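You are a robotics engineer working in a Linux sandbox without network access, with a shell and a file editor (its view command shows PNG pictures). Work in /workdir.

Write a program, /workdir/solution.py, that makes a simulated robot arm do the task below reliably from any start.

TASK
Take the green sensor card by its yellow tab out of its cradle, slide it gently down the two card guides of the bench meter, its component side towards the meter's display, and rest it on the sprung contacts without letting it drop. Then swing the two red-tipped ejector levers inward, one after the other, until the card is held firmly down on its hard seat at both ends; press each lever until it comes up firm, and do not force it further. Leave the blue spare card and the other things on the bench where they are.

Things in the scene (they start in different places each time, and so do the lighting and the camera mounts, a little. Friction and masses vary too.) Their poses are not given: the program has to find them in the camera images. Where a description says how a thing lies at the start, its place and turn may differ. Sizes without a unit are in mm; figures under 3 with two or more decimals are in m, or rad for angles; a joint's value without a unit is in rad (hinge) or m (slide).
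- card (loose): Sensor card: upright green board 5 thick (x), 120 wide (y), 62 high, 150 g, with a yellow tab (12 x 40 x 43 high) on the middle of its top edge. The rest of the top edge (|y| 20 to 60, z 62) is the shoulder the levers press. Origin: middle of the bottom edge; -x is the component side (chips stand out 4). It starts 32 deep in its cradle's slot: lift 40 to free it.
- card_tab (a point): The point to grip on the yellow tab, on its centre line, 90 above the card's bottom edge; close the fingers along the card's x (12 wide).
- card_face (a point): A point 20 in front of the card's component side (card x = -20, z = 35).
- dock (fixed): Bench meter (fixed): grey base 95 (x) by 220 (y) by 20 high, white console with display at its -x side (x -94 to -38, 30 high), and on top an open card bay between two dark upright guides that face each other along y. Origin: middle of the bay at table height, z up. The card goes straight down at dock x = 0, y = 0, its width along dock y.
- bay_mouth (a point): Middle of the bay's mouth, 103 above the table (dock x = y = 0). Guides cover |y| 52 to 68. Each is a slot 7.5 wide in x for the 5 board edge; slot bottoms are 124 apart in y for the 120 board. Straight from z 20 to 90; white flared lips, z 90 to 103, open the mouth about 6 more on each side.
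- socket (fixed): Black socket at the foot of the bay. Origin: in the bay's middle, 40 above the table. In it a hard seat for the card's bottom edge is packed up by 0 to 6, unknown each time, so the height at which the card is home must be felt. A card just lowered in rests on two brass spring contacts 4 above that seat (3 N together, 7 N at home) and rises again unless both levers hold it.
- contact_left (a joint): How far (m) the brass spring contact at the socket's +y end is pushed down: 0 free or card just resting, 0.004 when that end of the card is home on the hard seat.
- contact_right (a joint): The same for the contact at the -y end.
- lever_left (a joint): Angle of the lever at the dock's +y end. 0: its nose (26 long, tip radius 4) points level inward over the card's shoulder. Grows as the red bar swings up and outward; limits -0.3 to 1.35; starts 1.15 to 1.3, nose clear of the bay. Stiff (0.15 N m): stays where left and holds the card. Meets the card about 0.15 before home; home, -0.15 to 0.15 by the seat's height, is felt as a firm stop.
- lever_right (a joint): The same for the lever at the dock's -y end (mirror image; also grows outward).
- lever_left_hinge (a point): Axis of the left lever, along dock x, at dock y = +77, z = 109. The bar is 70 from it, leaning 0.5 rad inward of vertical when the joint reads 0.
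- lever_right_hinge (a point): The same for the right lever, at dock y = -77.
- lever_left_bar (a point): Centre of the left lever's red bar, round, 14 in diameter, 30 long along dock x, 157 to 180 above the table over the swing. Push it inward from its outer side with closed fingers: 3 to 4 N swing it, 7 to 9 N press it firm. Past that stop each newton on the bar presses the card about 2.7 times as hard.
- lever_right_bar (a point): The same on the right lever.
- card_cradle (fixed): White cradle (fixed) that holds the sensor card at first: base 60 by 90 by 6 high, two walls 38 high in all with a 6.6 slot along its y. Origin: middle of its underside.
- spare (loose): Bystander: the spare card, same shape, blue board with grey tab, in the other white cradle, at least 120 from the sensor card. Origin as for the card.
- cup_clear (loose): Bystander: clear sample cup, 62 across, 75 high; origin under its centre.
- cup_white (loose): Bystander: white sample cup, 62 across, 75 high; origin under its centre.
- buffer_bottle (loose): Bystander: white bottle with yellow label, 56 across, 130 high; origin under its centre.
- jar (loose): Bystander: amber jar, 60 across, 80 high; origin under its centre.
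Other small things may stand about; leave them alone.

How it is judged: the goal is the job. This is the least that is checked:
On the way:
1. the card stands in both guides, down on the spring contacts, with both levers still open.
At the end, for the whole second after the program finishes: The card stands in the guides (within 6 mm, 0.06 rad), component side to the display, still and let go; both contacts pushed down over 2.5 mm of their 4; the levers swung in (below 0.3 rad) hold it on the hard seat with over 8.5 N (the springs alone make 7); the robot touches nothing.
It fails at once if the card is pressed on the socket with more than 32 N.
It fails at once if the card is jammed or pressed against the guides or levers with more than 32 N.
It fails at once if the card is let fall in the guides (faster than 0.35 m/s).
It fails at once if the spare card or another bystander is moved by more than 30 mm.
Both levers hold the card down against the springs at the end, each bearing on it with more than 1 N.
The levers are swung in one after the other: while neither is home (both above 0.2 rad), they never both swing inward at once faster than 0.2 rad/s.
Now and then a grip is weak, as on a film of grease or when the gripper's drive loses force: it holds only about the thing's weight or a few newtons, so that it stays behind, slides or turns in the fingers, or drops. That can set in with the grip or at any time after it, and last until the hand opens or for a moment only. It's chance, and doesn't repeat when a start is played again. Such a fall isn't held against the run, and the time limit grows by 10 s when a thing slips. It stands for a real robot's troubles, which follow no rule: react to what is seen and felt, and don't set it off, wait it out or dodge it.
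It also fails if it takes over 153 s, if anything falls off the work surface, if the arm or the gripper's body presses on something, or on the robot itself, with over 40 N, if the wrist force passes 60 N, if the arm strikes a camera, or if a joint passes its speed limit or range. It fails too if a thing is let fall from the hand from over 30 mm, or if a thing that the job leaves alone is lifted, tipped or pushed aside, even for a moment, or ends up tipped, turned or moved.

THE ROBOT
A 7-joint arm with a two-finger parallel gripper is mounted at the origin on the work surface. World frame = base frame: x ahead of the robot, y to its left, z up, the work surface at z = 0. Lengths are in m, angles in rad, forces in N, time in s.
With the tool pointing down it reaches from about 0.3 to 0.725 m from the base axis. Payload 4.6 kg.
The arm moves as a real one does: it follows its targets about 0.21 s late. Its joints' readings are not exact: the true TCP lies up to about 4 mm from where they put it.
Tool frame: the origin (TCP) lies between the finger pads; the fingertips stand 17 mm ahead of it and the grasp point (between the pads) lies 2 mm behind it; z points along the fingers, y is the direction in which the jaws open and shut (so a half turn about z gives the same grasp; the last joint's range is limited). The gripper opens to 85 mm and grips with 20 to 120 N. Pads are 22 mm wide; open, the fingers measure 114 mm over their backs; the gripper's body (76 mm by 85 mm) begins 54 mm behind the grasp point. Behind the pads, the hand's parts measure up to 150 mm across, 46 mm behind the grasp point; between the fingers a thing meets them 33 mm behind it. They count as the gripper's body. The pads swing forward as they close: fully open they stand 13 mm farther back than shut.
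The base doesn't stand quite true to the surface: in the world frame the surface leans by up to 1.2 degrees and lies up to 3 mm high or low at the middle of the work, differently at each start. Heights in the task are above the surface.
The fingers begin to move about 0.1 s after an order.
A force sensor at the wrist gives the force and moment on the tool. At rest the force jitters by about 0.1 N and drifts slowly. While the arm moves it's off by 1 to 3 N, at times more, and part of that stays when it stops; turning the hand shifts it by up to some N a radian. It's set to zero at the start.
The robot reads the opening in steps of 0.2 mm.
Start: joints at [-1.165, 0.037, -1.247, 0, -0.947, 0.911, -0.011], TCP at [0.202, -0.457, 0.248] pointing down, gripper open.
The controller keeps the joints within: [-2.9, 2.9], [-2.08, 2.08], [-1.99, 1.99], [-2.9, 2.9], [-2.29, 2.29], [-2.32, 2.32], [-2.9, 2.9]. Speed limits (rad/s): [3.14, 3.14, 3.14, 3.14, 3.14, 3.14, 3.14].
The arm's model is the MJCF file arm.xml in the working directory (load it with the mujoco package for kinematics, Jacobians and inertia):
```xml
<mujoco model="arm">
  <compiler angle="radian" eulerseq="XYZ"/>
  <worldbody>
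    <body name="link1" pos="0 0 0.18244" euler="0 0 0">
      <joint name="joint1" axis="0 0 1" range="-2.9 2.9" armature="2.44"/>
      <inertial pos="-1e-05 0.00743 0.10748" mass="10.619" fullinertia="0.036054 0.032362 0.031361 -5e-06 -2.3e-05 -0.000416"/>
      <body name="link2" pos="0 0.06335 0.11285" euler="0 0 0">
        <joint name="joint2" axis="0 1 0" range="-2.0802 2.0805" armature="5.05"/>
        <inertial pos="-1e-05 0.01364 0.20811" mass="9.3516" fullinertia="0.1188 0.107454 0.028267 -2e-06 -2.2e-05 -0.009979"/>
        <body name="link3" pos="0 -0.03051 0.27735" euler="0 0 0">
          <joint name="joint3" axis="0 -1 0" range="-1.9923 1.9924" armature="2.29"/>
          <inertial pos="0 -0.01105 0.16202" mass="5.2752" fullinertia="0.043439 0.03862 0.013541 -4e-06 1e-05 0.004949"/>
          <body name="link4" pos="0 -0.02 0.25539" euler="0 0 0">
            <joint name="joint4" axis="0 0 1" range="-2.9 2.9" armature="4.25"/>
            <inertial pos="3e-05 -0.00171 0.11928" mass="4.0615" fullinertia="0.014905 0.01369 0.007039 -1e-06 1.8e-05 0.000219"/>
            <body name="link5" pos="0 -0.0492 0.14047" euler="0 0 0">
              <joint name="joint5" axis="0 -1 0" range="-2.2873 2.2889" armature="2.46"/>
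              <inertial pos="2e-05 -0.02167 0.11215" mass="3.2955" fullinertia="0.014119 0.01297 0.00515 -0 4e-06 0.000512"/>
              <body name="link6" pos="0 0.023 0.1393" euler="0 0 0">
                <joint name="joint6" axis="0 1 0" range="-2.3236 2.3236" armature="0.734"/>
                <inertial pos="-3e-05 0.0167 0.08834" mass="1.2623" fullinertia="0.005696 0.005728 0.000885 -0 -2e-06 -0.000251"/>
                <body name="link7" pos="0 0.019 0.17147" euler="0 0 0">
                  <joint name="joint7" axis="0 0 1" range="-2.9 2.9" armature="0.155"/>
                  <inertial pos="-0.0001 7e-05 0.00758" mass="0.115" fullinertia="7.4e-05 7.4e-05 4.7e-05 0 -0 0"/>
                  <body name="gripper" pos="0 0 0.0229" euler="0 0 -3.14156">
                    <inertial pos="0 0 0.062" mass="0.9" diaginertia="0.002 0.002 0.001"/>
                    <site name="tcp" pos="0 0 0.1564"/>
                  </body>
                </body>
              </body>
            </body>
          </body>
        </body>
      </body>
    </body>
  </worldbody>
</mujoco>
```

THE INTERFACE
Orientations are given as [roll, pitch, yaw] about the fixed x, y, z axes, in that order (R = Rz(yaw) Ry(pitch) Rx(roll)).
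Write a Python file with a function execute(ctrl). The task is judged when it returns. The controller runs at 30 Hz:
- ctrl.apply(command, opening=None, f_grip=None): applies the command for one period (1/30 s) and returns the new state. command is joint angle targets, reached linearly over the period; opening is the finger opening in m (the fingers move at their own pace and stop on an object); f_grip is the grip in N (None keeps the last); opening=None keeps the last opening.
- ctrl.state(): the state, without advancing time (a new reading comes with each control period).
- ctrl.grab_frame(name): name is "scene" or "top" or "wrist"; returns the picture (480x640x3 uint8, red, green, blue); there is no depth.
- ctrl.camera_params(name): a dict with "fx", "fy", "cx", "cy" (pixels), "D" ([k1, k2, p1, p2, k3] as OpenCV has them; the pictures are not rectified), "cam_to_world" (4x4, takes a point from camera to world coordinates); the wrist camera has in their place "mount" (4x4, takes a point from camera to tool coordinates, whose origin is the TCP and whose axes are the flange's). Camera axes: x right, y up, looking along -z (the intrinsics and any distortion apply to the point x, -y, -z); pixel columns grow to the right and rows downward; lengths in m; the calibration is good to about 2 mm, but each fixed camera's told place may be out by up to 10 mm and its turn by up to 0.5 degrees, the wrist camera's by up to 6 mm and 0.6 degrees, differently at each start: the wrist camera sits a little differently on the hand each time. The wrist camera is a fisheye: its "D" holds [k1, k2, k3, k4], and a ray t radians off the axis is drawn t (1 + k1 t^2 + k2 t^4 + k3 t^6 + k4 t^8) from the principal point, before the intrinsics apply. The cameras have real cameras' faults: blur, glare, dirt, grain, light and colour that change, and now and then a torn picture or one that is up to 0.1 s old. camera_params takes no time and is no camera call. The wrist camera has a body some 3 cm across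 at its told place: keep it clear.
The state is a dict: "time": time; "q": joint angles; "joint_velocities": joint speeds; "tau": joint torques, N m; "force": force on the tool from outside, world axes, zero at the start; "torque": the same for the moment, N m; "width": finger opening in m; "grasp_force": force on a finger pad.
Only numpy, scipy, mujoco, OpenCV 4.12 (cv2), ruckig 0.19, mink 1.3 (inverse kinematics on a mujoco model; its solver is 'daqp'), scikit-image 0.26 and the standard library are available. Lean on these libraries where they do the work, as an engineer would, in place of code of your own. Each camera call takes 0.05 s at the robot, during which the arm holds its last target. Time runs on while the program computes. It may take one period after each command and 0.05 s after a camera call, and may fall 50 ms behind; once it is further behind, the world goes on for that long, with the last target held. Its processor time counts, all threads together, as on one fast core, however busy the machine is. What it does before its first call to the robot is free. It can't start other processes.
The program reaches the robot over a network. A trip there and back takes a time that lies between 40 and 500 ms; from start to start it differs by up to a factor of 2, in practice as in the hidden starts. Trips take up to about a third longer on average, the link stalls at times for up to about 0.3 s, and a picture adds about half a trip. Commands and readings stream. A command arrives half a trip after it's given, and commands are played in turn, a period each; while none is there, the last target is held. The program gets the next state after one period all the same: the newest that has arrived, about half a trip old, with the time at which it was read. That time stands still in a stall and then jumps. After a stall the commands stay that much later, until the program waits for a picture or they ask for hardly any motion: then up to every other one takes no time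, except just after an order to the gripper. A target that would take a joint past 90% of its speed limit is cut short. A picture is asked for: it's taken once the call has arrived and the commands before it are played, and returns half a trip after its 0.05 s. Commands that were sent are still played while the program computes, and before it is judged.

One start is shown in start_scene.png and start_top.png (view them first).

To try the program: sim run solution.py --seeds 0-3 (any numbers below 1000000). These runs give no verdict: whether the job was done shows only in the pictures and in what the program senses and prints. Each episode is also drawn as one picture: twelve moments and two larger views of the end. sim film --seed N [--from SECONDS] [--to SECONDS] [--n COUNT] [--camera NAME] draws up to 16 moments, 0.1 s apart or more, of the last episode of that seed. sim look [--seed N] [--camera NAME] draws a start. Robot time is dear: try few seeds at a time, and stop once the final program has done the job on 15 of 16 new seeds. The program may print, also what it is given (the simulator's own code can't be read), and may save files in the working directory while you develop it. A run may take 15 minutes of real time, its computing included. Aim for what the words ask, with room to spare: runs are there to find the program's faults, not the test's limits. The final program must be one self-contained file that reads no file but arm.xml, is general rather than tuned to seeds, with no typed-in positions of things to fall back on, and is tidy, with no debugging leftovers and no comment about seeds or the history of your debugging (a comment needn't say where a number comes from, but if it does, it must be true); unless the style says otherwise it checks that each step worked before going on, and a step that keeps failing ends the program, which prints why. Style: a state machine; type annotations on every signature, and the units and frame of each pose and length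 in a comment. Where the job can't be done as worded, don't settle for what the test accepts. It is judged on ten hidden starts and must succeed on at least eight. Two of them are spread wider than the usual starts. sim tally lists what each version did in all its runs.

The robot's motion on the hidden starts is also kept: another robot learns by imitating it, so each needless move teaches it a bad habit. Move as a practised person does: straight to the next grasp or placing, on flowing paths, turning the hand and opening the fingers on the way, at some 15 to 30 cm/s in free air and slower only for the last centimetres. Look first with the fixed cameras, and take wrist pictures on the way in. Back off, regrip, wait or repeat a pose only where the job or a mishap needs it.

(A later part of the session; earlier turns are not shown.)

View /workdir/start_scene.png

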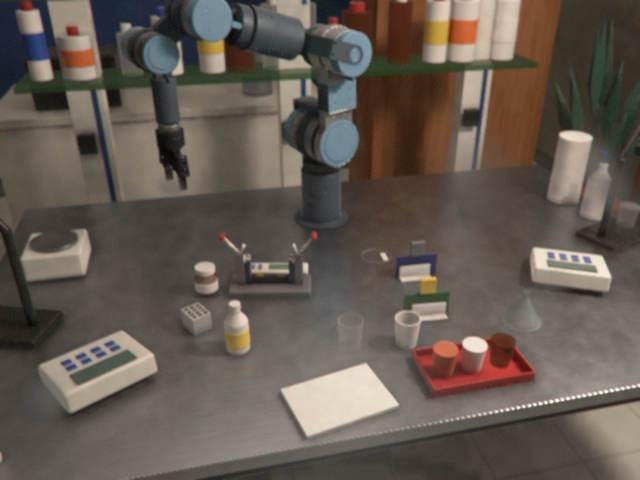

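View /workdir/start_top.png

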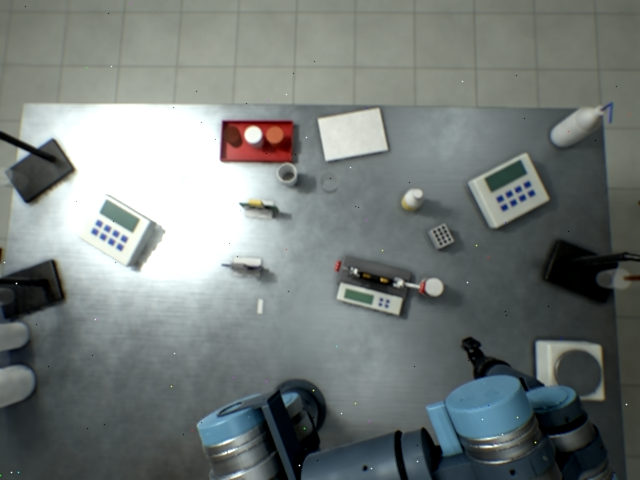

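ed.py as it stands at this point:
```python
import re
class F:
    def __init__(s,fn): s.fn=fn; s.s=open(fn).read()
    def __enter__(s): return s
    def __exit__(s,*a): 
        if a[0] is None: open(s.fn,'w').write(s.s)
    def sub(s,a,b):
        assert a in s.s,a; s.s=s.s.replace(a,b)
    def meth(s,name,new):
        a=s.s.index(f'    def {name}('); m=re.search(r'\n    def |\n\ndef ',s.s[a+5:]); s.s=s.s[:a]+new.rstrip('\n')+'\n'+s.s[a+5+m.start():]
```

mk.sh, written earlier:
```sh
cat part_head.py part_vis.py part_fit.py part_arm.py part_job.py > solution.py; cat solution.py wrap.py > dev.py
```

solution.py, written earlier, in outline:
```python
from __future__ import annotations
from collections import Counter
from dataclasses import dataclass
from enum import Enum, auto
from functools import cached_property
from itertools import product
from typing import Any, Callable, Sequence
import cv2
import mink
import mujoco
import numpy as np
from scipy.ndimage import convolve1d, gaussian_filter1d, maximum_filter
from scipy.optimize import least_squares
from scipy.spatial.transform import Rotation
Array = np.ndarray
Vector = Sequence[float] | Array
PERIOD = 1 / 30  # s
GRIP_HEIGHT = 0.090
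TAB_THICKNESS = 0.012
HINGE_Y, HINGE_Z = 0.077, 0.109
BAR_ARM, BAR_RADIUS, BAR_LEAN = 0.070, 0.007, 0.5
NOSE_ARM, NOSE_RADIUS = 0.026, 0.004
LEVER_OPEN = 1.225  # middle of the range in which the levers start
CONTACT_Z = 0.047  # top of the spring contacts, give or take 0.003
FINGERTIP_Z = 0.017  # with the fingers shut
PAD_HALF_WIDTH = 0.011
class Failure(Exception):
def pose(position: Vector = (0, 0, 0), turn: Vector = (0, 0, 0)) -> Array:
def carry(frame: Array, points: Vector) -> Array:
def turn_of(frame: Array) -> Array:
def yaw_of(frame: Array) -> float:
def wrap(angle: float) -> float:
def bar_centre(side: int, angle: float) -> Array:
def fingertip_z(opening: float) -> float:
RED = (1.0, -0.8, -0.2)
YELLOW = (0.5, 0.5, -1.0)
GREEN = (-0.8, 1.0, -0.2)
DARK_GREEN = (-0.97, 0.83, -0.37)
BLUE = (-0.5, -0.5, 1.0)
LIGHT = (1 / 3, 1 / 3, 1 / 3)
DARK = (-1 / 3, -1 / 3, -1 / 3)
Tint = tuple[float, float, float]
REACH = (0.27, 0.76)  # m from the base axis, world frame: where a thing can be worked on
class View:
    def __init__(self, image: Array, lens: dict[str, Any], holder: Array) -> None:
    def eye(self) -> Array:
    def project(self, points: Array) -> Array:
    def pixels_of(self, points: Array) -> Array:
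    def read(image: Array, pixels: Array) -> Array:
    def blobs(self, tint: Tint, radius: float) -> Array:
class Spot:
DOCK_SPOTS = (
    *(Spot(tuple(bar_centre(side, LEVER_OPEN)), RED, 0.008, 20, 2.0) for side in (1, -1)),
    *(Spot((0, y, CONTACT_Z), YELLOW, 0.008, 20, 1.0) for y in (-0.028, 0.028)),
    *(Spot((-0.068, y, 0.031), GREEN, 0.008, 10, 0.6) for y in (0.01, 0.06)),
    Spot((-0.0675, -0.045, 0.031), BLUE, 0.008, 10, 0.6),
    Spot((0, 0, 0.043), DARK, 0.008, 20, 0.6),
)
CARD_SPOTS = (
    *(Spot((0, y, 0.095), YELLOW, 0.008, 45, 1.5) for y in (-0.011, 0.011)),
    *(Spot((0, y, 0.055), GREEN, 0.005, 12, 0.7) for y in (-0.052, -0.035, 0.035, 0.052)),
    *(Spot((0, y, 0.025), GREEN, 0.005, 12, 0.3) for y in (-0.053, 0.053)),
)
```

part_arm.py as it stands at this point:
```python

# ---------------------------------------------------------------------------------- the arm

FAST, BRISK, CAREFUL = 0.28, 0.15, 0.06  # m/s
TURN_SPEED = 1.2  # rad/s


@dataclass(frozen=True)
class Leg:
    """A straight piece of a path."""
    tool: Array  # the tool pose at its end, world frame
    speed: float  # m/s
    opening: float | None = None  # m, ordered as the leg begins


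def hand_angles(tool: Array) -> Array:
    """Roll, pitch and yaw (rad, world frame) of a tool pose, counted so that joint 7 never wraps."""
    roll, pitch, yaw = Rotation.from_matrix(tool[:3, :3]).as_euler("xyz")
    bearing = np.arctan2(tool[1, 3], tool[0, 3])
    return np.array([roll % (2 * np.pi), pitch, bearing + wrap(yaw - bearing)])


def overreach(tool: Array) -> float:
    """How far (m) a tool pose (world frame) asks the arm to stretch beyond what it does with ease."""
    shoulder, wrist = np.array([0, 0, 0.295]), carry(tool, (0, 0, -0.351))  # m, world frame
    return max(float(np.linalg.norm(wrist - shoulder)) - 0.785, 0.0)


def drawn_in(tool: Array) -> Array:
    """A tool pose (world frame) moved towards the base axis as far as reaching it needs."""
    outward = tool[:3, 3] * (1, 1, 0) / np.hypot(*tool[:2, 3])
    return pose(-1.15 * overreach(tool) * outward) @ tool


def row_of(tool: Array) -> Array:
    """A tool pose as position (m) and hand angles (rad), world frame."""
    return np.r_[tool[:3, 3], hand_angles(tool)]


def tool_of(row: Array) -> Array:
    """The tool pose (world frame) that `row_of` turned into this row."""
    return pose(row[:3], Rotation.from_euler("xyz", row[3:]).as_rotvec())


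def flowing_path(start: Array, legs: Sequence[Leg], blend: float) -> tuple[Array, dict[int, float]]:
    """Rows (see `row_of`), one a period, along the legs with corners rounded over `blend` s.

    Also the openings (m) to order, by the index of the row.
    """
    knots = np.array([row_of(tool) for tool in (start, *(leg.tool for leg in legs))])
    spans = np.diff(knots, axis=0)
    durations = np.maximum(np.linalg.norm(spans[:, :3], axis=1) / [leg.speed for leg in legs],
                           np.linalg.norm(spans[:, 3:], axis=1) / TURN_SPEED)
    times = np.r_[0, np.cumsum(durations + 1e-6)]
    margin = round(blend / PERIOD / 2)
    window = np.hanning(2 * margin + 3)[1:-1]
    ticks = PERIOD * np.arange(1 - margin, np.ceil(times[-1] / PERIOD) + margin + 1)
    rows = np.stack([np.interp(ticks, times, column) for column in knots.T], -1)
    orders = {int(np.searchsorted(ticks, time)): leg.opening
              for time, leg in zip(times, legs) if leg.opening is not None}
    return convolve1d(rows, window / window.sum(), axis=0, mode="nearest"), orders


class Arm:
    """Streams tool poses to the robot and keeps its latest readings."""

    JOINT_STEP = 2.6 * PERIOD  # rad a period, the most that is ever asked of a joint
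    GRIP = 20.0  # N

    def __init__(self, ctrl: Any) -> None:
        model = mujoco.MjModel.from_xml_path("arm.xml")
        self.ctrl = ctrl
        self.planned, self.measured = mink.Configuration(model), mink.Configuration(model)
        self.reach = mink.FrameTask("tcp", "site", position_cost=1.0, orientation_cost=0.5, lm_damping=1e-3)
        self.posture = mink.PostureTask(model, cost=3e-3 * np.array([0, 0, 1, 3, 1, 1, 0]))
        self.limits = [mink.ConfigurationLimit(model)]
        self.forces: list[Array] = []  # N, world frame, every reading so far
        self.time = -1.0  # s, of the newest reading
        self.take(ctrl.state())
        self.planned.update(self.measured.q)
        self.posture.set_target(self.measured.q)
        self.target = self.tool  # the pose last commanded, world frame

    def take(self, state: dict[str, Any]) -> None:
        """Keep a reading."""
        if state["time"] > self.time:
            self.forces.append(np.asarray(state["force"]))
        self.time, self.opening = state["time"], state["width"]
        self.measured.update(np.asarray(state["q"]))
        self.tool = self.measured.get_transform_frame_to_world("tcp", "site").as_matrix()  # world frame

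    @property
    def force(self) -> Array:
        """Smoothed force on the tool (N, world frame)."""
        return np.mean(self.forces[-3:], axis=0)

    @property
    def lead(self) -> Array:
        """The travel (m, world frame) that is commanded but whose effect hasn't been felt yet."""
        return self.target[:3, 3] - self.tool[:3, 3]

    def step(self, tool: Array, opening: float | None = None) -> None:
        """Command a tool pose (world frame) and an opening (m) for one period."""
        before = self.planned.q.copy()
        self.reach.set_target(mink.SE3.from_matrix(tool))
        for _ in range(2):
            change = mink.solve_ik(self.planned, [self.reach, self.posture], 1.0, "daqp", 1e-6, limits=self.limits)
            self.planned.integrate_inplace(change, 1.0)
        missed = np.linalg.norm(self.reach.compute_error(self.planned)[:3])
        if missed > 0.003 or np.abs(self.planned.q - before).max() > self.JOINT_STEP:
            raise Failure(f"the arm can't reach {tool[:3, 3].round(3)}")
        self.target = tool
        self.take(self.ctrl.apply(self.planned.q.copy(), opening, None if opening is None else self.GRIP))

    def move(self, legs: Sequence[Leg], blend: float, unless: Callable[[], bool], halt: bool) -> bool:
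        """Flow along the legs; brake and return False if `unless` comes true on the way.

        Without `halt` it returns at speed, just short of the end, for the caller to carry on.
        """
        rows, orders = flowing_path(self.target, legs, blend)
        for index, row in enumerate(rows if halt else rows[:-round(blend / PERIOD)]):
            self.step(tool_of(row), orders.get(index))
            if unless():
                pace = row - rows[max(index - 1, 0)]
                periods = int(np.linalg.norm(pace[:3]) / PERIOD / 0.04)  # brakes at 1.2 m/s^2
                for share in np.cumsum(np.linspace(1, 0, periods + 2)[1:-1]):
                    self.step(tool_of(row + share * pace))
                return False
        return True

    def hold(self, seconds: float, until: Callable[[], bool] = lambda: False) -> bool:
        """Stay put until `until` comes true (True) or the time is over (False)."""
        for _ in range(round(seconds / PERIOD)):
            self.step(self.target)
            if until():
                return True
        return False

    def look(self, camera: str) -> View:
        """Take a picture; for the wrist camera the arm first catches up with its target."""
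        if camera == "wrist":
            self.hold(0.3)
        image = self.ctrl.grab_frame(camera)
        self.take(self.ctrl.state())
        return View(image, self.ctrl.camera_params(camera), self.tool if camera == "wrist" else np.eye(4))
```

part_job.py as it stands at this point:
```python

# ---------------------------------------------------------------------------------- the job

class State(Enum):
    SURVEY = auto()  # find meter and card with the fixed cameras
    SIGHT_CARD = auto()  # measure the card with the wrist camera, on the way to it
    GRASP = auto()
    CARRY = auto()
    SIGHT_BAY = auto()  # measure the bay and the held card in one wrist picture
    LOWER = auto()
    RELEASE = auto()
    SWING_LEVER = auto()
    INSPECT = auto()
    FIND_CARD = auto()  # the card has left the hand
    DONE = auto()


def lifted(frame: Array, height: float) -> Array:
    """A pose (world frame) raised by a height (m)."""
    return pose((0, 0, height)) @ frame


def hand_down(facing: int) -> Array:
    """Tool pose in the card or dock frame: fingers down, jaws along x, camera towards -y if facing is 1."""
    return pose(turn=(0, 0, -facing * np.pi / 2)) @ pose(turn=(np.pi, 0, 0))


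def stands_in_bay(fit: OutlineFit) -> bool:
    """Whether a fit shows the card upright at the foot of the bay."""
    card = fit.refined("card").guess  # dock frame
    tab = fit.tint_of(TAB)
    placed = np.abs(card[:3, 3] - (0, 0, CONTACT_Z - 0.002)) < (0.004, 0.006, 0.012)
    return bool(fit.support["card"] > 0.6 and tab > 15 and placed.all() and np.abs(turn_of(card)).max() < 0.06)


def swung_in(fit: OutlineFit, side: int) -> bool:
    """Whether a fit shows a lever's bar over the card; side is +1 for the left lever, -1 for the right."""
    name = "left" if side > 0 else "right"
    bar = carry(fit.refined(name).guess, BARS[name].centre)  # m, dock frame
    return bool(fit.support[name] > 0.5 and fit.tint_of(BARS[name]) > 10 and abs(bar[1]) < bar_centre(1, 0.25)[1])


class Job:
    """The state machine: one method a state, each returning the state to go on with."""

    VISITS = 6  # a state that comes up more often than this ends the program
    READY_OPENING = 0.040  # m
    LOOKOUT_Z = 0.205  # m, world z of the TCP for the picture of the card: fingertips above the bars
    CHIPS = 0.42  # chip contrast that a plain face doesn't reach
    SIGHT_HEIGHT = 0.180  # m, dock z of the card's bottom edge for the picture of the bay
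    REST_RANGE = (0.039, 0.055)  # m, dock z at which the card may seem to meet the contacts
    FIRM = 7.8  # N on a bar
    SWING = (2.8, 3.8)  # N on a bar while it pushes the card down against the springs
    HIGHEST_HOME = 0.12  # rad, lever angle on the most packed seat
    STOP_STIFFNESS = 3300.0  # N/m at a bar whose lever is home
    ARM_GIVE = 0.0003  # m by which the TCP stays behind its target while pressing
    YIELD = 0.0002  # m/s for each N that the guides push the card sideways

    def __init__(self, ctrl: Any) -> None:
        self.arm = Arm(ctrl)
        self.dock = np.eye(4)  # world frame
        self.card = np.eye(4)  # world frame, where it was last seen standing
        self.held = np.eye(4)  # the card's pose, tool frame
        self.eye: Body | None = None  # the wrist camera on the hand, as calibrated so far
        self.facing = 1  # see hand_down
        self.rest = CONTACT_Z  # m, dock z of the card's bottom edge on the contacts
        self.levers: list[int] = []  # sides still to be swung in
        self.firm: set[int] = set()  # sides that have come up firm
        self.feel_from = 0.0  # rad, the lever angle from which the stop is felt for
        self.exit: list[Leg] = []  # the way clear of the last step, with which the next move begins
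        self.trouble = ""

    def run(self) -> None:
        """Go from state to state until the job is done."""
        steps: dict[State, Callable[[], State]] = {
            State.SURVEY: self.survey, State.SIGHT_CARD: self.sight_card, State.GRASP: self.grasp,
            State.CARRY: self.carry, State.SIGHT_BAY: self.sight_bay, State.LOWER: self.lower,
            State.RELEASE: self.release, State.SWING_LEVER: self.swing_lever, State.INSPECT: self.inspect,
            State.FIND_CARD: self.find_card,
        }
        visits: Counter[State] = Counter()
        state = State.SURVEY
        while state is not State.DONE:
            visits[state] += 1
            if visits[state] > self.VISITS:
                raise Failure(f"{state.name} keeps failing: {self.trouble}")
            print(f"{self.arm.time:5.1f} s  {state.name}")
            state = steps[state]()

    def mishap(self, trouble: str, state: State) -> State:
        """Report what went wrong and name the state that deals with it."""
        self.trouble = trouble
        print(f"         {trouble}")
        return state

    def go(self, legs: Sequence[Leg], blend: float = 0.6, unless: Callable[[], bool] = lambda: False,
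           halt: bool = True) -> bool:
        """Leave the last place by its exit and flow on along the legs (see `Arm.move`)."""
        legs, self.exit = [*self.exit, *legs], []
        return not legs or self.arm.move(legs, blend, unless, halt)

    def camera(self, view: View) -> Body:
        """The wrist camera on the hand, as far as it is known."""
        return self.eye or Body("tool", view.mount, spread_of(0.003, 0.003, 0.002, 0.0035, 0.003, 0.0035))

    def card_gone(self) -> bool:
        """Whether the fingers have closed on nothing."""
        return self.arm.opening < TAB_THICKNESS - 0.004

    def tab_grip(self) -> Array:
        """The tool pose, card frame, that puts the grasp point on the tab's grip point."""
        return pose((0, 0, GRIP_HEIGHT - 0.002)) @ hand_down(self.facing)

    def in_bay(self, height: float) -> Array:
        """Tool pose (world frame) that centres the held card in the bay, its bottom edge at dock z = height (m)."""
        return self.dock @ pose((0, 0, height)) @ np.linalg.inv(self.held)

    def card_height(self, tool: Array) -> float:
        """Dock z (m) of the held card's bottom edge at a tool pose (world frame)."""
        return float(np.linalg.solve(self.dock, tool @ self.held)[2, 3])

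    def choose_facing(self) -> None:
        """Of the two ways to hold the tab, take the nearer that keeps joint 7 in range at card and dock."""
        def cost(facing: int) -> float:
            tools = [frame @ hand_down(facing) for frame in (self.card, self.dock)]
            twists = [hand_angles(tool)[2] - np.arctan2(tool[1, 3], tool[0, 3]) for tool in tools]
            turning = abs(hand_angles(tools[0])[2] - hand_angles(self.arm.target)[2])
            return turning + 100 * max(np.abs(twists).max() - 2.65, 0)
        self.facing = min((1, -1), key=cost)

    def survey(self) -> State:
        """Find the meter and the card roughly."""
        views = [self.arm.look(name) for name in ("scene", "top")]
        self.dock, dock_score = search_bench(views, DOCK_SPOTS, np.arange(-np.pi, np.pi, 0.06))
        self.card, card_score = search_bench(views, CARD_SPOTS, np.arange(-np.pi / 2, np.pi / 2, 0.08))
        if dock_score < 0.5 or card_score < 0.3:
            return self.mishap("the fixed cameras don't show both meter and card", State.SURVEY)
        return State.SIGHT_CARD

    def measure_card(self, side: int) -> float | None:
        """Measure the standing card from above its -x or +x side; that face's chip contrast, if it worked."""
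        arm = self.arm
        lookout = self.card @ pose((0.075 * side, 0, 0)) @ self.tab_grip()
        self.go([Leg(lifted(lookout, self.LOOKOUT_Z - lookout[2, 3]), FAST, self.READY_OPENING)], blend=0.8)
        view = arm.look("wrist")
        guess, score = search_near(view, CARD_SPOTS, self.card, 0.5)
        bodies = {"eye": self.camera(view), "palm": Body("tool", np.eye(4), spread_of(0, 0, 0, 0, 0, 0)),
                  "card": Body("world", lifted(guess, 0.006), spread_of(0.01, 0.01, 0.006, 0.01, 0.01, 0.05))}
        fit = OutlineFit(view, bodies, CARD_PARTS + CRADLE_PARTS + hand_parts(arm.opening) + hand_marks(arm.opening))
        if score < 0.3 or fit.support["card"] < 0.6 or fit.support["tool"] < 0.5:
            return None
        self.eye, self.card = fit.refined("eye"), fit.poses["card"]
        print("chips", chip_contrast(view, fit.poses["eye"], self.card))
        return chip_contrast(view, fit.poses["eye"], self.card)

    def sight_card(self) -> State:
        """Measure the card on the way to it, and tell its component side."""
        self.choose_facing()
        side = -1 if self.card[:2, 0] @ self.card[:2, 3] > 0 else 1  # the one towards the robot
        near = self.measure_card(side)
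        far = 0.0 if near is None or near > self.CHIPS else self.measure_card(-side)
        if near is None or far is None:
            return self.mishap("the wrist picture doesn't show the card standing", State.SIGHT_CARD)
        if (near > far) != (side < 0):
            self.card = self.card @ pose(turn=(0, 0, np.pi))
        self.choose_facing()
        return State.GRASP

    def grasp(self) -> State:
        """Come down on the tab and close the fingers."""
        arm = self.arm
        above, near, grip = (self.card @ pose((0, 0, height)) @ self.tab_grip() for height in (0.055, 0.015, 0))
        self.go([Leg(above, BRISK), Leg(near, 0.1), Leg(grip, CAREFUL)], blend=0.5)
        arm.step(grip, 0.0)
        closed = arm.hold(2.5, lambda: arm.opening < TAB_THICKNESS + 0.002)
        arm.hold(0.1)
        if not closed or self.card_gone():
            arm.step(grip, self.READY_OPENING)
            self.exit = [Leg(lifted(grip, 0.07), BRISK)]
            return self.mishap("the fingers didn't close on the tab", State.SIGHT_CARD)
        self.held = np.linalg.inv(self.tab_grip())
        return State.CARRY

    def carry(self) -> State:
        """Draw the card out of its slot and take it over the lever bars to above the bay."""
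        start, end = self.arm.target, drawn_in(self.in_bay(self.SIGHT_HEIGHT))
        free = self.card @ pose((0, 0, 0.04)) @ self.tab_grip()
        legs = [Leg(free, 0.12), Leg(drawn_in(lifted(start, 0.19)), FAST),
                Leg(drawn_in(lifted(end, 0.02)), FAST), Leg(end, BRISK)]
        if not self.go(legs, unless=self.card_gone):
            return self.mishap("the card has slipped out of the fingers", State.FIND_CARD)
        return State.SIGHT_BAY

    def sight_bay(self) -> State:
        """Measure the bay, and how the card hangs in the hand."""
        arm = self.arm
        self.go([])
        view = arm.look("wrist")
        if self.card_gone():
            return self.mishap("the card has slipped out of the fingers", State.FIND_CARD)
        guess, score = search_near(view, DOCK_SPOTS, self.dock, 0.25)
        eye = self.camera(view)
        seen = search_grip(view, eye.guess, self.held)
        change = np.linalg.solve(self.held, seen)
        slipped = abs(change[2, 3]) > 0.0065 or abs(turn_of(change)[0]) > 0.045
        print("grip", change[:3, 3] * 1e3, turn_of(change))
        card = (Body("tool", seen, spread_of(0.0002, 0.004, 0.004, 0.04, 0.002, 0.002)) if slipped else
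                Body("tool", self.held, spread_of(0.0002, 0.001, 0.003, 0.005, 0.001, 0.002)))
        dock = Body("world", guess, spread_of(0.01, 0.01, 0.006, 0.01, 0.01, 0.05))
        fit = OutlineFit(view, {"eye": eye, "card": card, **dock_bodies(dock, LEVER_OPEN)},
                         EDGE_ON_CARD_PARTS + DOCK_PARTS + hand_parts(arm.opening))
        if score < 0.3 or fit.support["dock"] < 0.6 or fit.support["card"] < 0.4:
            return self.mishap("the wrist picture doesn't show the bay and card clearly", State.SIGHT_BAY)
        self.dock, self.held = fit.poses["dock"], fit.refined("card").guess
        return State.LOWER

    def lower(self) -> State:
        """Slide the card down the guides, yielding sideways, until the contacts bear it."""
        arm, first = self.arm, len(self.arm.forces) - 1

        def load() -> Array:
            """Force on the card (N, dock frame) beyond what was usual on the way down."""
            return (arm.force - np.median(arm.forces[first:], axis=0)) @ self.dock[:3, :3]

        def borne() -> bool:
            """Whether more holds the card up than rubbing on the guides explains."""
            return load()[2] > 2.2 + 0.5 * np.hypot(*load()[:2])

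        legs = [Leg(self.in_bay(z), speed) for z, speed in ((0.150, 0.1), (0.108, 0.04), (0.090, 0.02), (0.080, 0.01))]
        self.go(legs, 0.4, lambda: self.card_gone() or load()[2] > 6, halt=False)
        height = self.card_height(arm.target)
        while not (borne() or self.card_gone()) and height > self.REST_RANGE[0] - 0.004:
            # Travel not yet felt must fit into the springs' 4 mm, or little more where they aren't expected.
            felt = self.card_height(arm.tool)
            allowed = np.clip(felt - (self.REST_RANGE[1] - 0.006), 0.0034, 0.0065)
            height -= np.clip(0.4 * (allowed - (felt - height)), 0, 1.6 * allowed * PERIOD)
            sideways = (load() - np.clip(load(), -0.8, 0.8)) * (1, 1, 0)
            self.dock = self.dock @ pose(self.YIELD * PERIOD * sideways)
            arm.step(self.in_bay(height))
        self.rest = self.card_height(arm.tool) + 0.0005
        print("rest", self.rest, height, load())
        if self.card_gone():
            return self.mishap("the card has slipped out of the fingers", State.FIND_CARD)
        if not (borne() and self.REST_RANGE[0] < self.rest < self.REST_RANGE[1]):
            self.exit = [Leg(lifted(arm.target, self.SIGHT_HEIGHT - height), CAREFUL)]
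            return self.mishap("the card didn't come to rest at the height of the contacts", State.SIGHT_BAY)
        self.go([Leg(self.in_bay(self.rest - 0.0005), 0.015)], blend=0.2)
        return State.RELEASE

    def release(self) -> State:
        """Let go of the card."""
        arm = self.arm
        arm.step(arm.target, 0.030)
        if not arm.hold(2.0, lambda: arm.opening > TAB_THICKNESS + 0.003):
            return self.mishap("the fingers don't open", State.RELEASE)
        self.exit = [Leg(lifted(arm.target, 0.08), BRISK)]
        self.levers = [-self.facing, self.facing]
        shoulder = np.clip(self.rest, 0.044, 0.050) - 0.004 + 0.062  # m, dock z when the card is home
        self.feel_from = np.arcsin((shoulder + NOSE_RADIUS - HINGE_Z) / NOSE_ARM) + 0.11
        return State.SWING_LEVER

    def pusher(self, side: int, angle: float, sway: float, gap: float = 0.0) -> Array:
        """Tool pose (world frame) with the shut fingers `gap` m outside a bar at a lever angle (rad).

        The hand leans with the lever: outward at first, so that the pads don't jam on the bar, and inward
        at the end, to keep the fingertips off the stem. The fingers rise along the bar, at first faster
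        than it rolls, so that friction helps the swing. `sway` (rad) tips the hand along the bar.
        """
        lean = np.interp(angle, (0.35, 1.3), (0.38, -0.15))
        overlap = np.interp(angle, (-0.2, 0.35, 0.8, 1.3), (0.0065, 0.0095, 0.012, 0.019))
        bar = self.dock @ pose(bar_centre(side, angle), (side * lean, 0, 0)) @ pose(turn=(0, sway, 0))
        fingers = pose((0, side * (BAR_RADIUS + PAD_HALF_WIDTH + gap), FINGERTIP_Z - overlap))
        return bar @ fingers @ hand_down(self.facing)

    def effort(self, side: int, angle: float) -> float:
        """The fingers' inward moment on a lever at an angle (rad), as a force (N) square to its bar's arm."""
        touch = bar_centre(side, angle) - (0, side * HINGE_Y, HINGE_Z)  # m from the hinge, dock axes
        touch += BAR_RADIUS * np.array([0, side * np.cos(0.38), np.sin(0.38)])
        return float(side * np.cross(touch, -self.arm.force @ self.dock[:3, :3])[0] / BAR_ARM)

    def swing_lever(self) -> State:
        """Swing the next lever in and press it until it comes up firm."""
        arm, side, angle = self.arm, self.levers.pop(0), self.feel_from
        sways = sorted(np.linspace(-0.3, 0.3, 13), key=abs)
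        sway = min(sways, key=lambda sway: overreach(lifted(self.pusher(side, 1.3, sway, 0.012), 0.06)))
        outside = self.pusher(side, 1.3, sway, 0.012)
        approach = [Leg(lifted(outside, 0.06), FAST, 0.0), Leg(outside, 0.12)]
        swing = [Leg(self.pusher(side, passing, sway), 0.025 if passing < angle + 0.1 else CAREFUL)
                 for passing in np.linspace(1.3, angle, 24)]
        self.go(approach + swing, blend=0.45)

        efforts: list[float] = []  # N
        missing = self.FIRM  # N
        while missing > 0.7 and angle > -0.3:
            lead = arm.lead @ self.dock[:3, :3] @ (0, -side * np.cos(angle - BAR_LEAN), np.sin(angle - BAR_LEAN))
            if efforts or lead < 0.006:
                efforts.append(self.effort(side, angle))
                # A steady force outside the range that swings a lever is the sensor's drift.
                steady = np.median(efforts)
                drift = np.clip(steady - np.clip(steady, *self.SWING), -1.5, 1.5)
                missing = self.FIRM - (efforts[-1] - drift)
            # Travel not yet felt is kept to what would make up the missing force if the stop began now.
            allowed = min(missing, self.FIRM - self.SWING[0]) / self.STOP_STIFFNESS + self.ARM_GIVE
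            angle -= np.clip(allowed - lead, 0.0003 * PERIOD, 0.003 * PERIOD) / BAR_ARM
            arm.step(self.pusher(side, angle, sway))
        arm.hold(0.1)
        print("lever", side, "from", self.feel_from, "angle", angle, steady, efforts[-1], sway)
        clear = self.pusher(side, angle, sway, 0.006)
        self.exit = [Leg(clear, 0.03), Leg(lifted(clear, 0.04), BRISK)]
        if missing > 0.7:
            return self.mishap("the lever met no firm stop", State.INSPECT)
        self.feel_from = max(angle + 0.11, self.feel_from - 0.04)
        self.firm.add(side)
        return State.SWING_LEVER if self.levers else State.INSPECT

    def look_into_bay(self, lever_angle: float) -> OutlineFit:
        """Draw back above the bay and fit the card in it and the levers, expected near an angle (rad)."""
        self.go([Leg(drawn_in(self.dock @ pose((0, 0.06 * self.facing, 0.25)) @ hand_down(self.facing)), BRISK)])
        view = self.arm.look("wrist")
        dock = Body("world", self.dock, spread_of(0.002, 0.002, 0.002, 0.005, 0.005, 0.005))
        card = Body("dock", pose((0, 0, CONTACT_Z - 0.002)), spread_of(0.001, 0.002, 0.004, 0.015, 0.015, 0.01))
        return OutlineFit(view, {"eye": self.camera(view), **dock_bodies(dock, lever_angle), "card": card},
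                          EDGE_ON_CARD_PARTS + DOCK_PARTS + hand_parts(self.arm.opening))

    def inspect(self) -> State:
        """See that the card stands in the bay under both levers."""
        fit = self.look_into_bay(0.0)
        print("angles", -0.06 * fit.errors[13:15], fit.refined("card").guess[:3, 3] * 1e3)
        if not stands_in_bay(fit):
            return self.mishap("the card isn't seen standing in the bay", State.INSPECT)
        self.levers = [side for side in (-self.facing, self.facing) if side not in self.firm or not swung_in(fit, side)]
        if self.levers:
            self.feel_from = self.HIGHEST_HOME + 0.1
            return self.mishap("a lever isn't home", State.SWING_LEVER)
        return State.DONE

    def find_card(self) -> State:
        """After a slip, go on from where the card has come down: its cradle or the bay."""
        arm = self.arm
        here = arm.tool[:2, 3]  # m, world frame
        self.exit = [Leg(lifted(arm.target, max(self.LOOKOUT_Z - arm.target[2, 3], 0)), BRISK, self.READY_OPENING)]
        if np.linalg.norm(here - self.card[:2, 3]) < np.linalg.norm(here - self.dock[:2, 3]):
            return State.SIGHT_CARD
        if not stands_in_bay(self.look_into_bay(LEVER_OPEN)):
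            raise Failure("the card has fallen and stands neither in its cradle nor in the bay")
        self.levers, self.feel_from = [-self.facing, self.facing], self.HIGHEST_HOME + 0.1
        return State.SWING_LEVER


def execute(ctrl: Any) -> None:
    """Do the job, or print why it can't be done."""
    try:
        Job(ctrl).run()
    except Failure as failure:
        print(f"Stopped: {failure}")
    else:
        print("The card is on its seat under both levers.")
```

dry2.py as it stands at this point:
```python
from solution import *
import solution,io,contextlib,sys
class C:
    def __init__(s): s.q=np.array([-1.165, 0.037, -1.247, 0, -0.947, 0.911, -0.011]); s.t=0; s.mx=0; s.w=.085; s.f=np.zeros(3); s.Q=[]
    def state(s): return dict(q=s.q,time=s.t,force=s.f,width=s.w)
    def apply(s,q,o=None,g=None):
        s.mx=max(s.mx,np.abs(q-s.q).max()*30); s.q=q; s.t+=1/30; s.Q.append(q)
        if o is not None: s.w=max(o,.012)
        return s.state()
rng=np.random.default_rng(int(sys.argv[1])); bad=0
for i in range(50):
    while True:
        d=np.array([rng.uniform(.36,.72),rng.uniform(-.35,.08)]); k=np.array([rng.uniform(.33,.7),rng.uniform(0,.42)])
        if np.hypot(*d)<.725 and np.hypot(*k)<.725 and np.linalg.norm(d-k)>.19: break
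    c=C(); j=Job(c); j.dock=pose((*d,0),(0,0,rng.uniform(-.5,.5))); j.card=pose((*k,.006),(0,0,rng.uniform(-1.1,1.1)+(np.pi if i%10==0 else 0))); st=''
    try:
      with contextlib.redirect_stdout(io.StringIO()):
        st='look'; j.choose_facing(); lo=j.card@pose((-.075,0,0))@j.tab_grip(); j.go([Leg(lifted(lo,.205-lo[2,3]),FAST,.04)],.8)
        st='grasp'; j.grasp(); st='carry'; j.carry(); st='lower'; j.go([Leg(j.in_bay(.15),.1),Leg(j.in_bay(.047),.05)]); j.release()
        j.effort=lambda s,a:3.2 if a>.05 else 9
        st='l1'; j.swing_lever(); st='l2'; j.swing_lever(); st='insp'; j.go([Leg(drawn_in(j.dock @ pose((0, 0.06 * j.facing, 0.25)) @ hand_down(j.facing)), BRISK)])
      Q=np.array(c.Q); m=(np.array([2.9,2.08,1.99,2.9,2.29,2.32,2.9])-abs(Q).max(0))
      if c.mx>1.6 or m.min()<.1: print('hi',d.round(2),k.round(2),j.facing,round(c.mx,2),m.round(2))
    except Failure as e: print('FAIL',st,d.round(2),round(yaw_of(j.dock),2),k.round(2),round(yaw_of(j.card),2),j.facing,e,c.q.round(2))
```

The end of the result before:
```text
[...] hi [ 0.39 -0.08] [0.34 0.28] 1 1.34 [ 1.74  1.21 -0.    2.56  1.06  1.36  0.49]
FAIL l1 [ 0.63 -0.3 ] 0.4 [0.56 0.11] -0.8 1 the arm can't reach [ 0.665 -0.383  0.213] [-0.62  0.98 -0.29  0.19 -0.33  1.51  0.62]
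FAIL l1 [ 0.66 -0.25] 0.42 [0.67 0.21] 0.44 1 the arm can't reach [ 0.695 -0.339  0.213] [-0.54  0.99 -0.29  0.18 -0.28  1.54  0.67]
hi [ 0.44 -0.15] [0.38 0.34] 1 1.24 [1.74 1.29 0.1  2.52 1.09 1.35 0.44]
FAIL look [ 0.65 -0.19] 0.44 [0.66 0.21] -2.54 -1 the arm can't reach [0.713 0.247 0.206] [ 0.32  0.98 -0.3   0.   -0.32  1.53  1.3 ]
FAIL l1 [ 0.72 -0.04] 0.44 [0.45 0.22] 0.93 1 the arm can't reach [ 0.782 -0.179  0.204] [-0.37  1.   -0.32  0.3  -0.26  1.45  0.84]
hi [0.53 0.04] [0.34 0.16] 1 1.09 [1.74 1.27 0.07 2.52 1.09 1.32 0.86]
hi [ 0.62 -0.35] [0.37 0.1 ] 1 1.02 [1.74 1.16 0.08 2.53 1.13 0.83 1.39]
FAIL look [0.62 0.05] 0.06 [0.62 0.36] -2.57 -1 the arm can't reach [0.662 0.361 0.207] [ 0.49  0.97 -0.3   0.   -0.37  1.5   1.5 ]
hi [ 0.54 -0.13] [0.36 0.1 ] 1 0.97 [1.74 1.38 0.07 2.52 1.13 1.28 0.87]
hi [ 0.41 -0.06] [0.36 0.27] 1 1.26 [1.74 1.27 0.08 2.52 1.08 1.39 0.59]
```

```bash
cd /workdir; python - <<'E'
from ed import F
with F('part_arm.py') as f:
    f.sub("- 0.785, 0.0)","- 0.775, 0.0)")
    f.sub("JOINT_STEP = 2.6 * PERIOD","JOINT_STEP = 2.0 * PERIOD")
    f.sub('''an opening (m) for one period."""''','''an opening (m): one period, more if a joint needs it."""''')
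    f.sub('''        if missed > 0.003 or np.abs(self.planned.q - before).max() > self.JOINT_STEP:''','''        periods = int(np.abs(self.planned.q - before).max() / self.JOINT_STEP) + 1
        if missed > 0.003 or periods > 6:''')
    f.sub('''        self.take(self.ctrl.apply(self.planned.q.copy(), opening, None if opening is None else self.GRIP))''','''        for joints in np.linspace(before, self.planned.q, periods + 1)[1:]:
            self.take(self.ctrl.apply(joints, opening, None if opening is None else self.GRIP))''')
with F('part_job.py') as f:
    f.sub('''        lookout = self.card @ pose((0.075 * side, 0, 0)) @ self.tab_grip()
        self.go([Leg(lifted(lookout, self.LOOKOUT_Z - lookout[2, 3]), FAST, self.READY_OPENING)], blend=0.8)''','''        beside = self.card @ pose((0.075 * side, 0, 0)) @ self.tab_grip()
        lookout = drawn_in(lifted(beside, self.LOOKOUT_Z - beside[2, 3]))
        self.go([Leg(lookout, FAST, self.READY_OPENING)], blend=0.8)''')
E
sh mk.sh; sed -i 's/Leg(lifted(lo,.205-lo\[2,3\])/Leg(drawn_in(lifted(lo,.205-lo[2,3]))/; s/c.mx>1.6 or m.min()<.1/c.mx>1.9 or m[6]<.1/' dry2.py; for i in 1 2 3 4; do python dry2.py $i > d$i.txt & done; wait; cat d?.txt
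```

```text
FAIL l2 [ 0.66 -0.23] 0.31 [0.41 0.27] -2.12 -1 the arm can't reach [ 0.658 -0.22   0.225] [-0.48  0.92 -0.38  0.31 -0.36  1.66 -2.24]
hi [ 0.6  -0.24] [0.61 0.09] -1 1.97 [1.74 1.17 0.44 2.56 1.26 0.92 0.33]
FAIL l1 [ 0.66 -0.28] 0.19 [0.47 0.13] -0.71 1 the arm can't reach [ 0.68  -0.397  0.212] [-0.64  1.   -0.28  0.23 -0.31  1.47  0.81]
FAIL l1 [ 0.65 -0.2 ] 0.5 [0.53 0.08] -0.56 1 the arm can't reach [ 0.709 -0.309  0.212] [-0.53  0.99 -0.3   0.25 -0.3   1.52  0.62]
FAIL l2 [ 0.65 -0.24] 0.25 [0.43 0.35] -0.82 -1 the arm can't reach [ 0.688 -0.385  0.198] [-0.69  1.03 -0.23  0.33 -0.47  1.33 -2.39]
FAIL l2 [ 0.68 -0.25] 0.07 [0.39 0.16] 1.01 1 the arm can't reach [ 0.677 -0.184  0.188] [-0.46  0.95 -0.43  0.35 -0.35  1.59  1.14]
hi [ 0.6  -0.28] [0.51 0.28] -1 1.98 [1.74 1.16 0.27 2.56 1.18 0.89 0.39]
FAIL l2 [ 0.68 -0.15] 0.41 [0.63 0.34] 3.14 -1 the arm can't reach [ 0.73  -0.274  0.211] [-0.52  1.07 -0.18  0.33 -0.38  1.48 -2.38]
FAIL l1 [ 0.68 -0.14] 0.48 [0.49 0.33] -0.29 1 the arm can't reach [ 0.741 -0.251  0.212] [-0.44  1.   -0.3   0.24 -0.28  1.52  0.71]
FAIL l1 [ 0.63 -0.3 ] 0.4 [0.56 0.11] -0.8 1 the arm can't reach [ 0.665 -0.383  0.213] [-0.62  0.98 -0.29  0.19 -0.33  1.51  0.62]
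FAIL l1 [ 0.66 -0.25] 0.42 [0.67 0.21] 0.44 1 the arm can't reach [ 0.695 -0.339  0.213] [-0.54  0.99 -0.29  0.18 -0.28  1.54  0.67]
FAIL l2 [ 0.65 -0.19] 0.44 [0.66 0.21] -2.54 -1 the arm can't reach [ 0.698 -0.298  0.214] [-0.56  0.99 -0.31  0.32 -0.29  1.57 -2.46]
FAIL l1 [ 0.72 -0.04] 0.44 [0.45 0.22] 0.93 1 the arm can't reach [ 0.782 -0.179  0.204] [-0.37  1.   -0.32  0.3  -0.26  1.45  0.84]
```

```bash
cd /workdir; cat > t.py <<'E'
from solution import *
exec(open('dry2.py').read().split('rng=')[0])
for d,yaw,fc in (((.68,-.25),.07,1),((.66,-.28),.19,1),((.665,-.135),.2,1)):
    c=C(); j=Job(c); j.dock=pose((*d,0),(0,0,yaw)); j.facing=fc
    j.go([Leg(drawn_in(j.dock@pose((0,0,.2))@hand_down(fc)),FAST)]); j.levers=[-1,1]; j.feel_from=.1; j.effort=lambda s,a:3.2 if a>.05 else 9
    st=j.arm.step; L=[]
    def step(T,o=None):
        try: st(T,o)
        finally: L.append((np.linalg.norm(carry(T,(0,0,-.351))-[0,0,.295]),np.linalg.norm(j.arm.reach.compute_error(j.arm.planned)[:3])*1e3))
    j.arm.step=step
    try: j.swing_lever(); j.swing_lever()
    except Failure as e: print(e)
    print(np.array(L)[-6:].round(3).T, np.max(L,0))
E
python t.py
```

```text
lever -1 from 0.1 angle 0.049857142857142746 3.2 9 -0.3
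the arm can't reach [ 0.676 -0.186  0.189]
[[0.785 0.785 0.785 0.785 0.785 0.785]
 [2.722 2.79  2.854 2.914 2.971 3.026]] [0.78703067 3.02565709]
the arm can't reach [ 0.683 -0.398  0.208]
[[0.783 0.786 0.79  0.794 0.798 0.801]
 [0.127 0.152 0.204 0.354 1.02  5.783]] [0.80131776 5.7827298 ]
lever -1 from 0.1 angle 0.049857142857142746 3.2 9 -0.2
lever 1 from 0.15985714285714275 angle 0.04971428571428569 3.2 9 0.0
[[0.742 0.742 0.742 0.742 0.742 0.742]
 [0.063 0.063 0.063 0.063 0.063 0.063]] [0.76805218 0.08090701]
```

```bash
cd /workdir; python - <<'E'
from ed import F
with F('part_arm.py') as f:
    f.sub("- 0.775, 0.0)","- 0.765, 0.0)")
with F('part_job.py') as f:
    f.sub('''        sways = sorted(np.linspace(-0.3, 0.3, 13), key=abs)
        sway = min(sways, key=lambda sway: overreach(lifted(self.pusher(side, 1.3, sway, 0.012), 0.06)))
''','''        # The hand sways only as far as it must for the arm to reach both ends of the swing.
        sway = min(sorted(np.linspace(-0.5, 0.5, 21), key=abs),
                   key=lambda sway: sum(overreach(lifted(self.pusher(side, end, sway, 0.012), 0.06)) for end in (1.3, 0)))
''')
E
sh mk.sh; for i in 1 2 3 4; do python dry2.py $i > d$i.txt & done; wait; cat d?.txt
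```

```text
hi [ 0.6  -0.24] [0.61 0.09] -1 1.93 [1.74 1.26 0.41 2.47 1.26 0.93 0.26]
hi [ 0.65 -0.24] [0.43 0.35] -1 1.93 [1.74 1.25 0.17 2.45 1.13 0.95 0.37]
hi [ 0.6  -0.28] [0.51 0.28] -1 1.98 [1.74 1.26 0.27 2.48 1.18 0.9  0.32]
hi [ 0.68 -0.15] [0.63 0.34] -1 1.93 [1.74 1.24 0.44 2.4  1.25 0.94 0.29]
FAIL l1 [ 0.63 -0.3 ] 0.4 [0.56 0.11] -0.8 1 the arm can't reach [ 0.684 -0.427  0.209] [-0.77  1.03 -0.31  0.45 -0.27  1.45  0.52]
FAIL l1 [ 0.66 -0.25] 0.42 [0.67 0.21] 0.44 1 the arm can't reach [ 0.717 -0.387  0.207] [-0.72  1.04 -0.3   0.47 -0.28  1.42  0.56]
hi [ 0.65 -0.19] [0.66 0.21] -1 1.99 [1.74 1.21 0.42 2.39 1.27 0.89 0.17]
```

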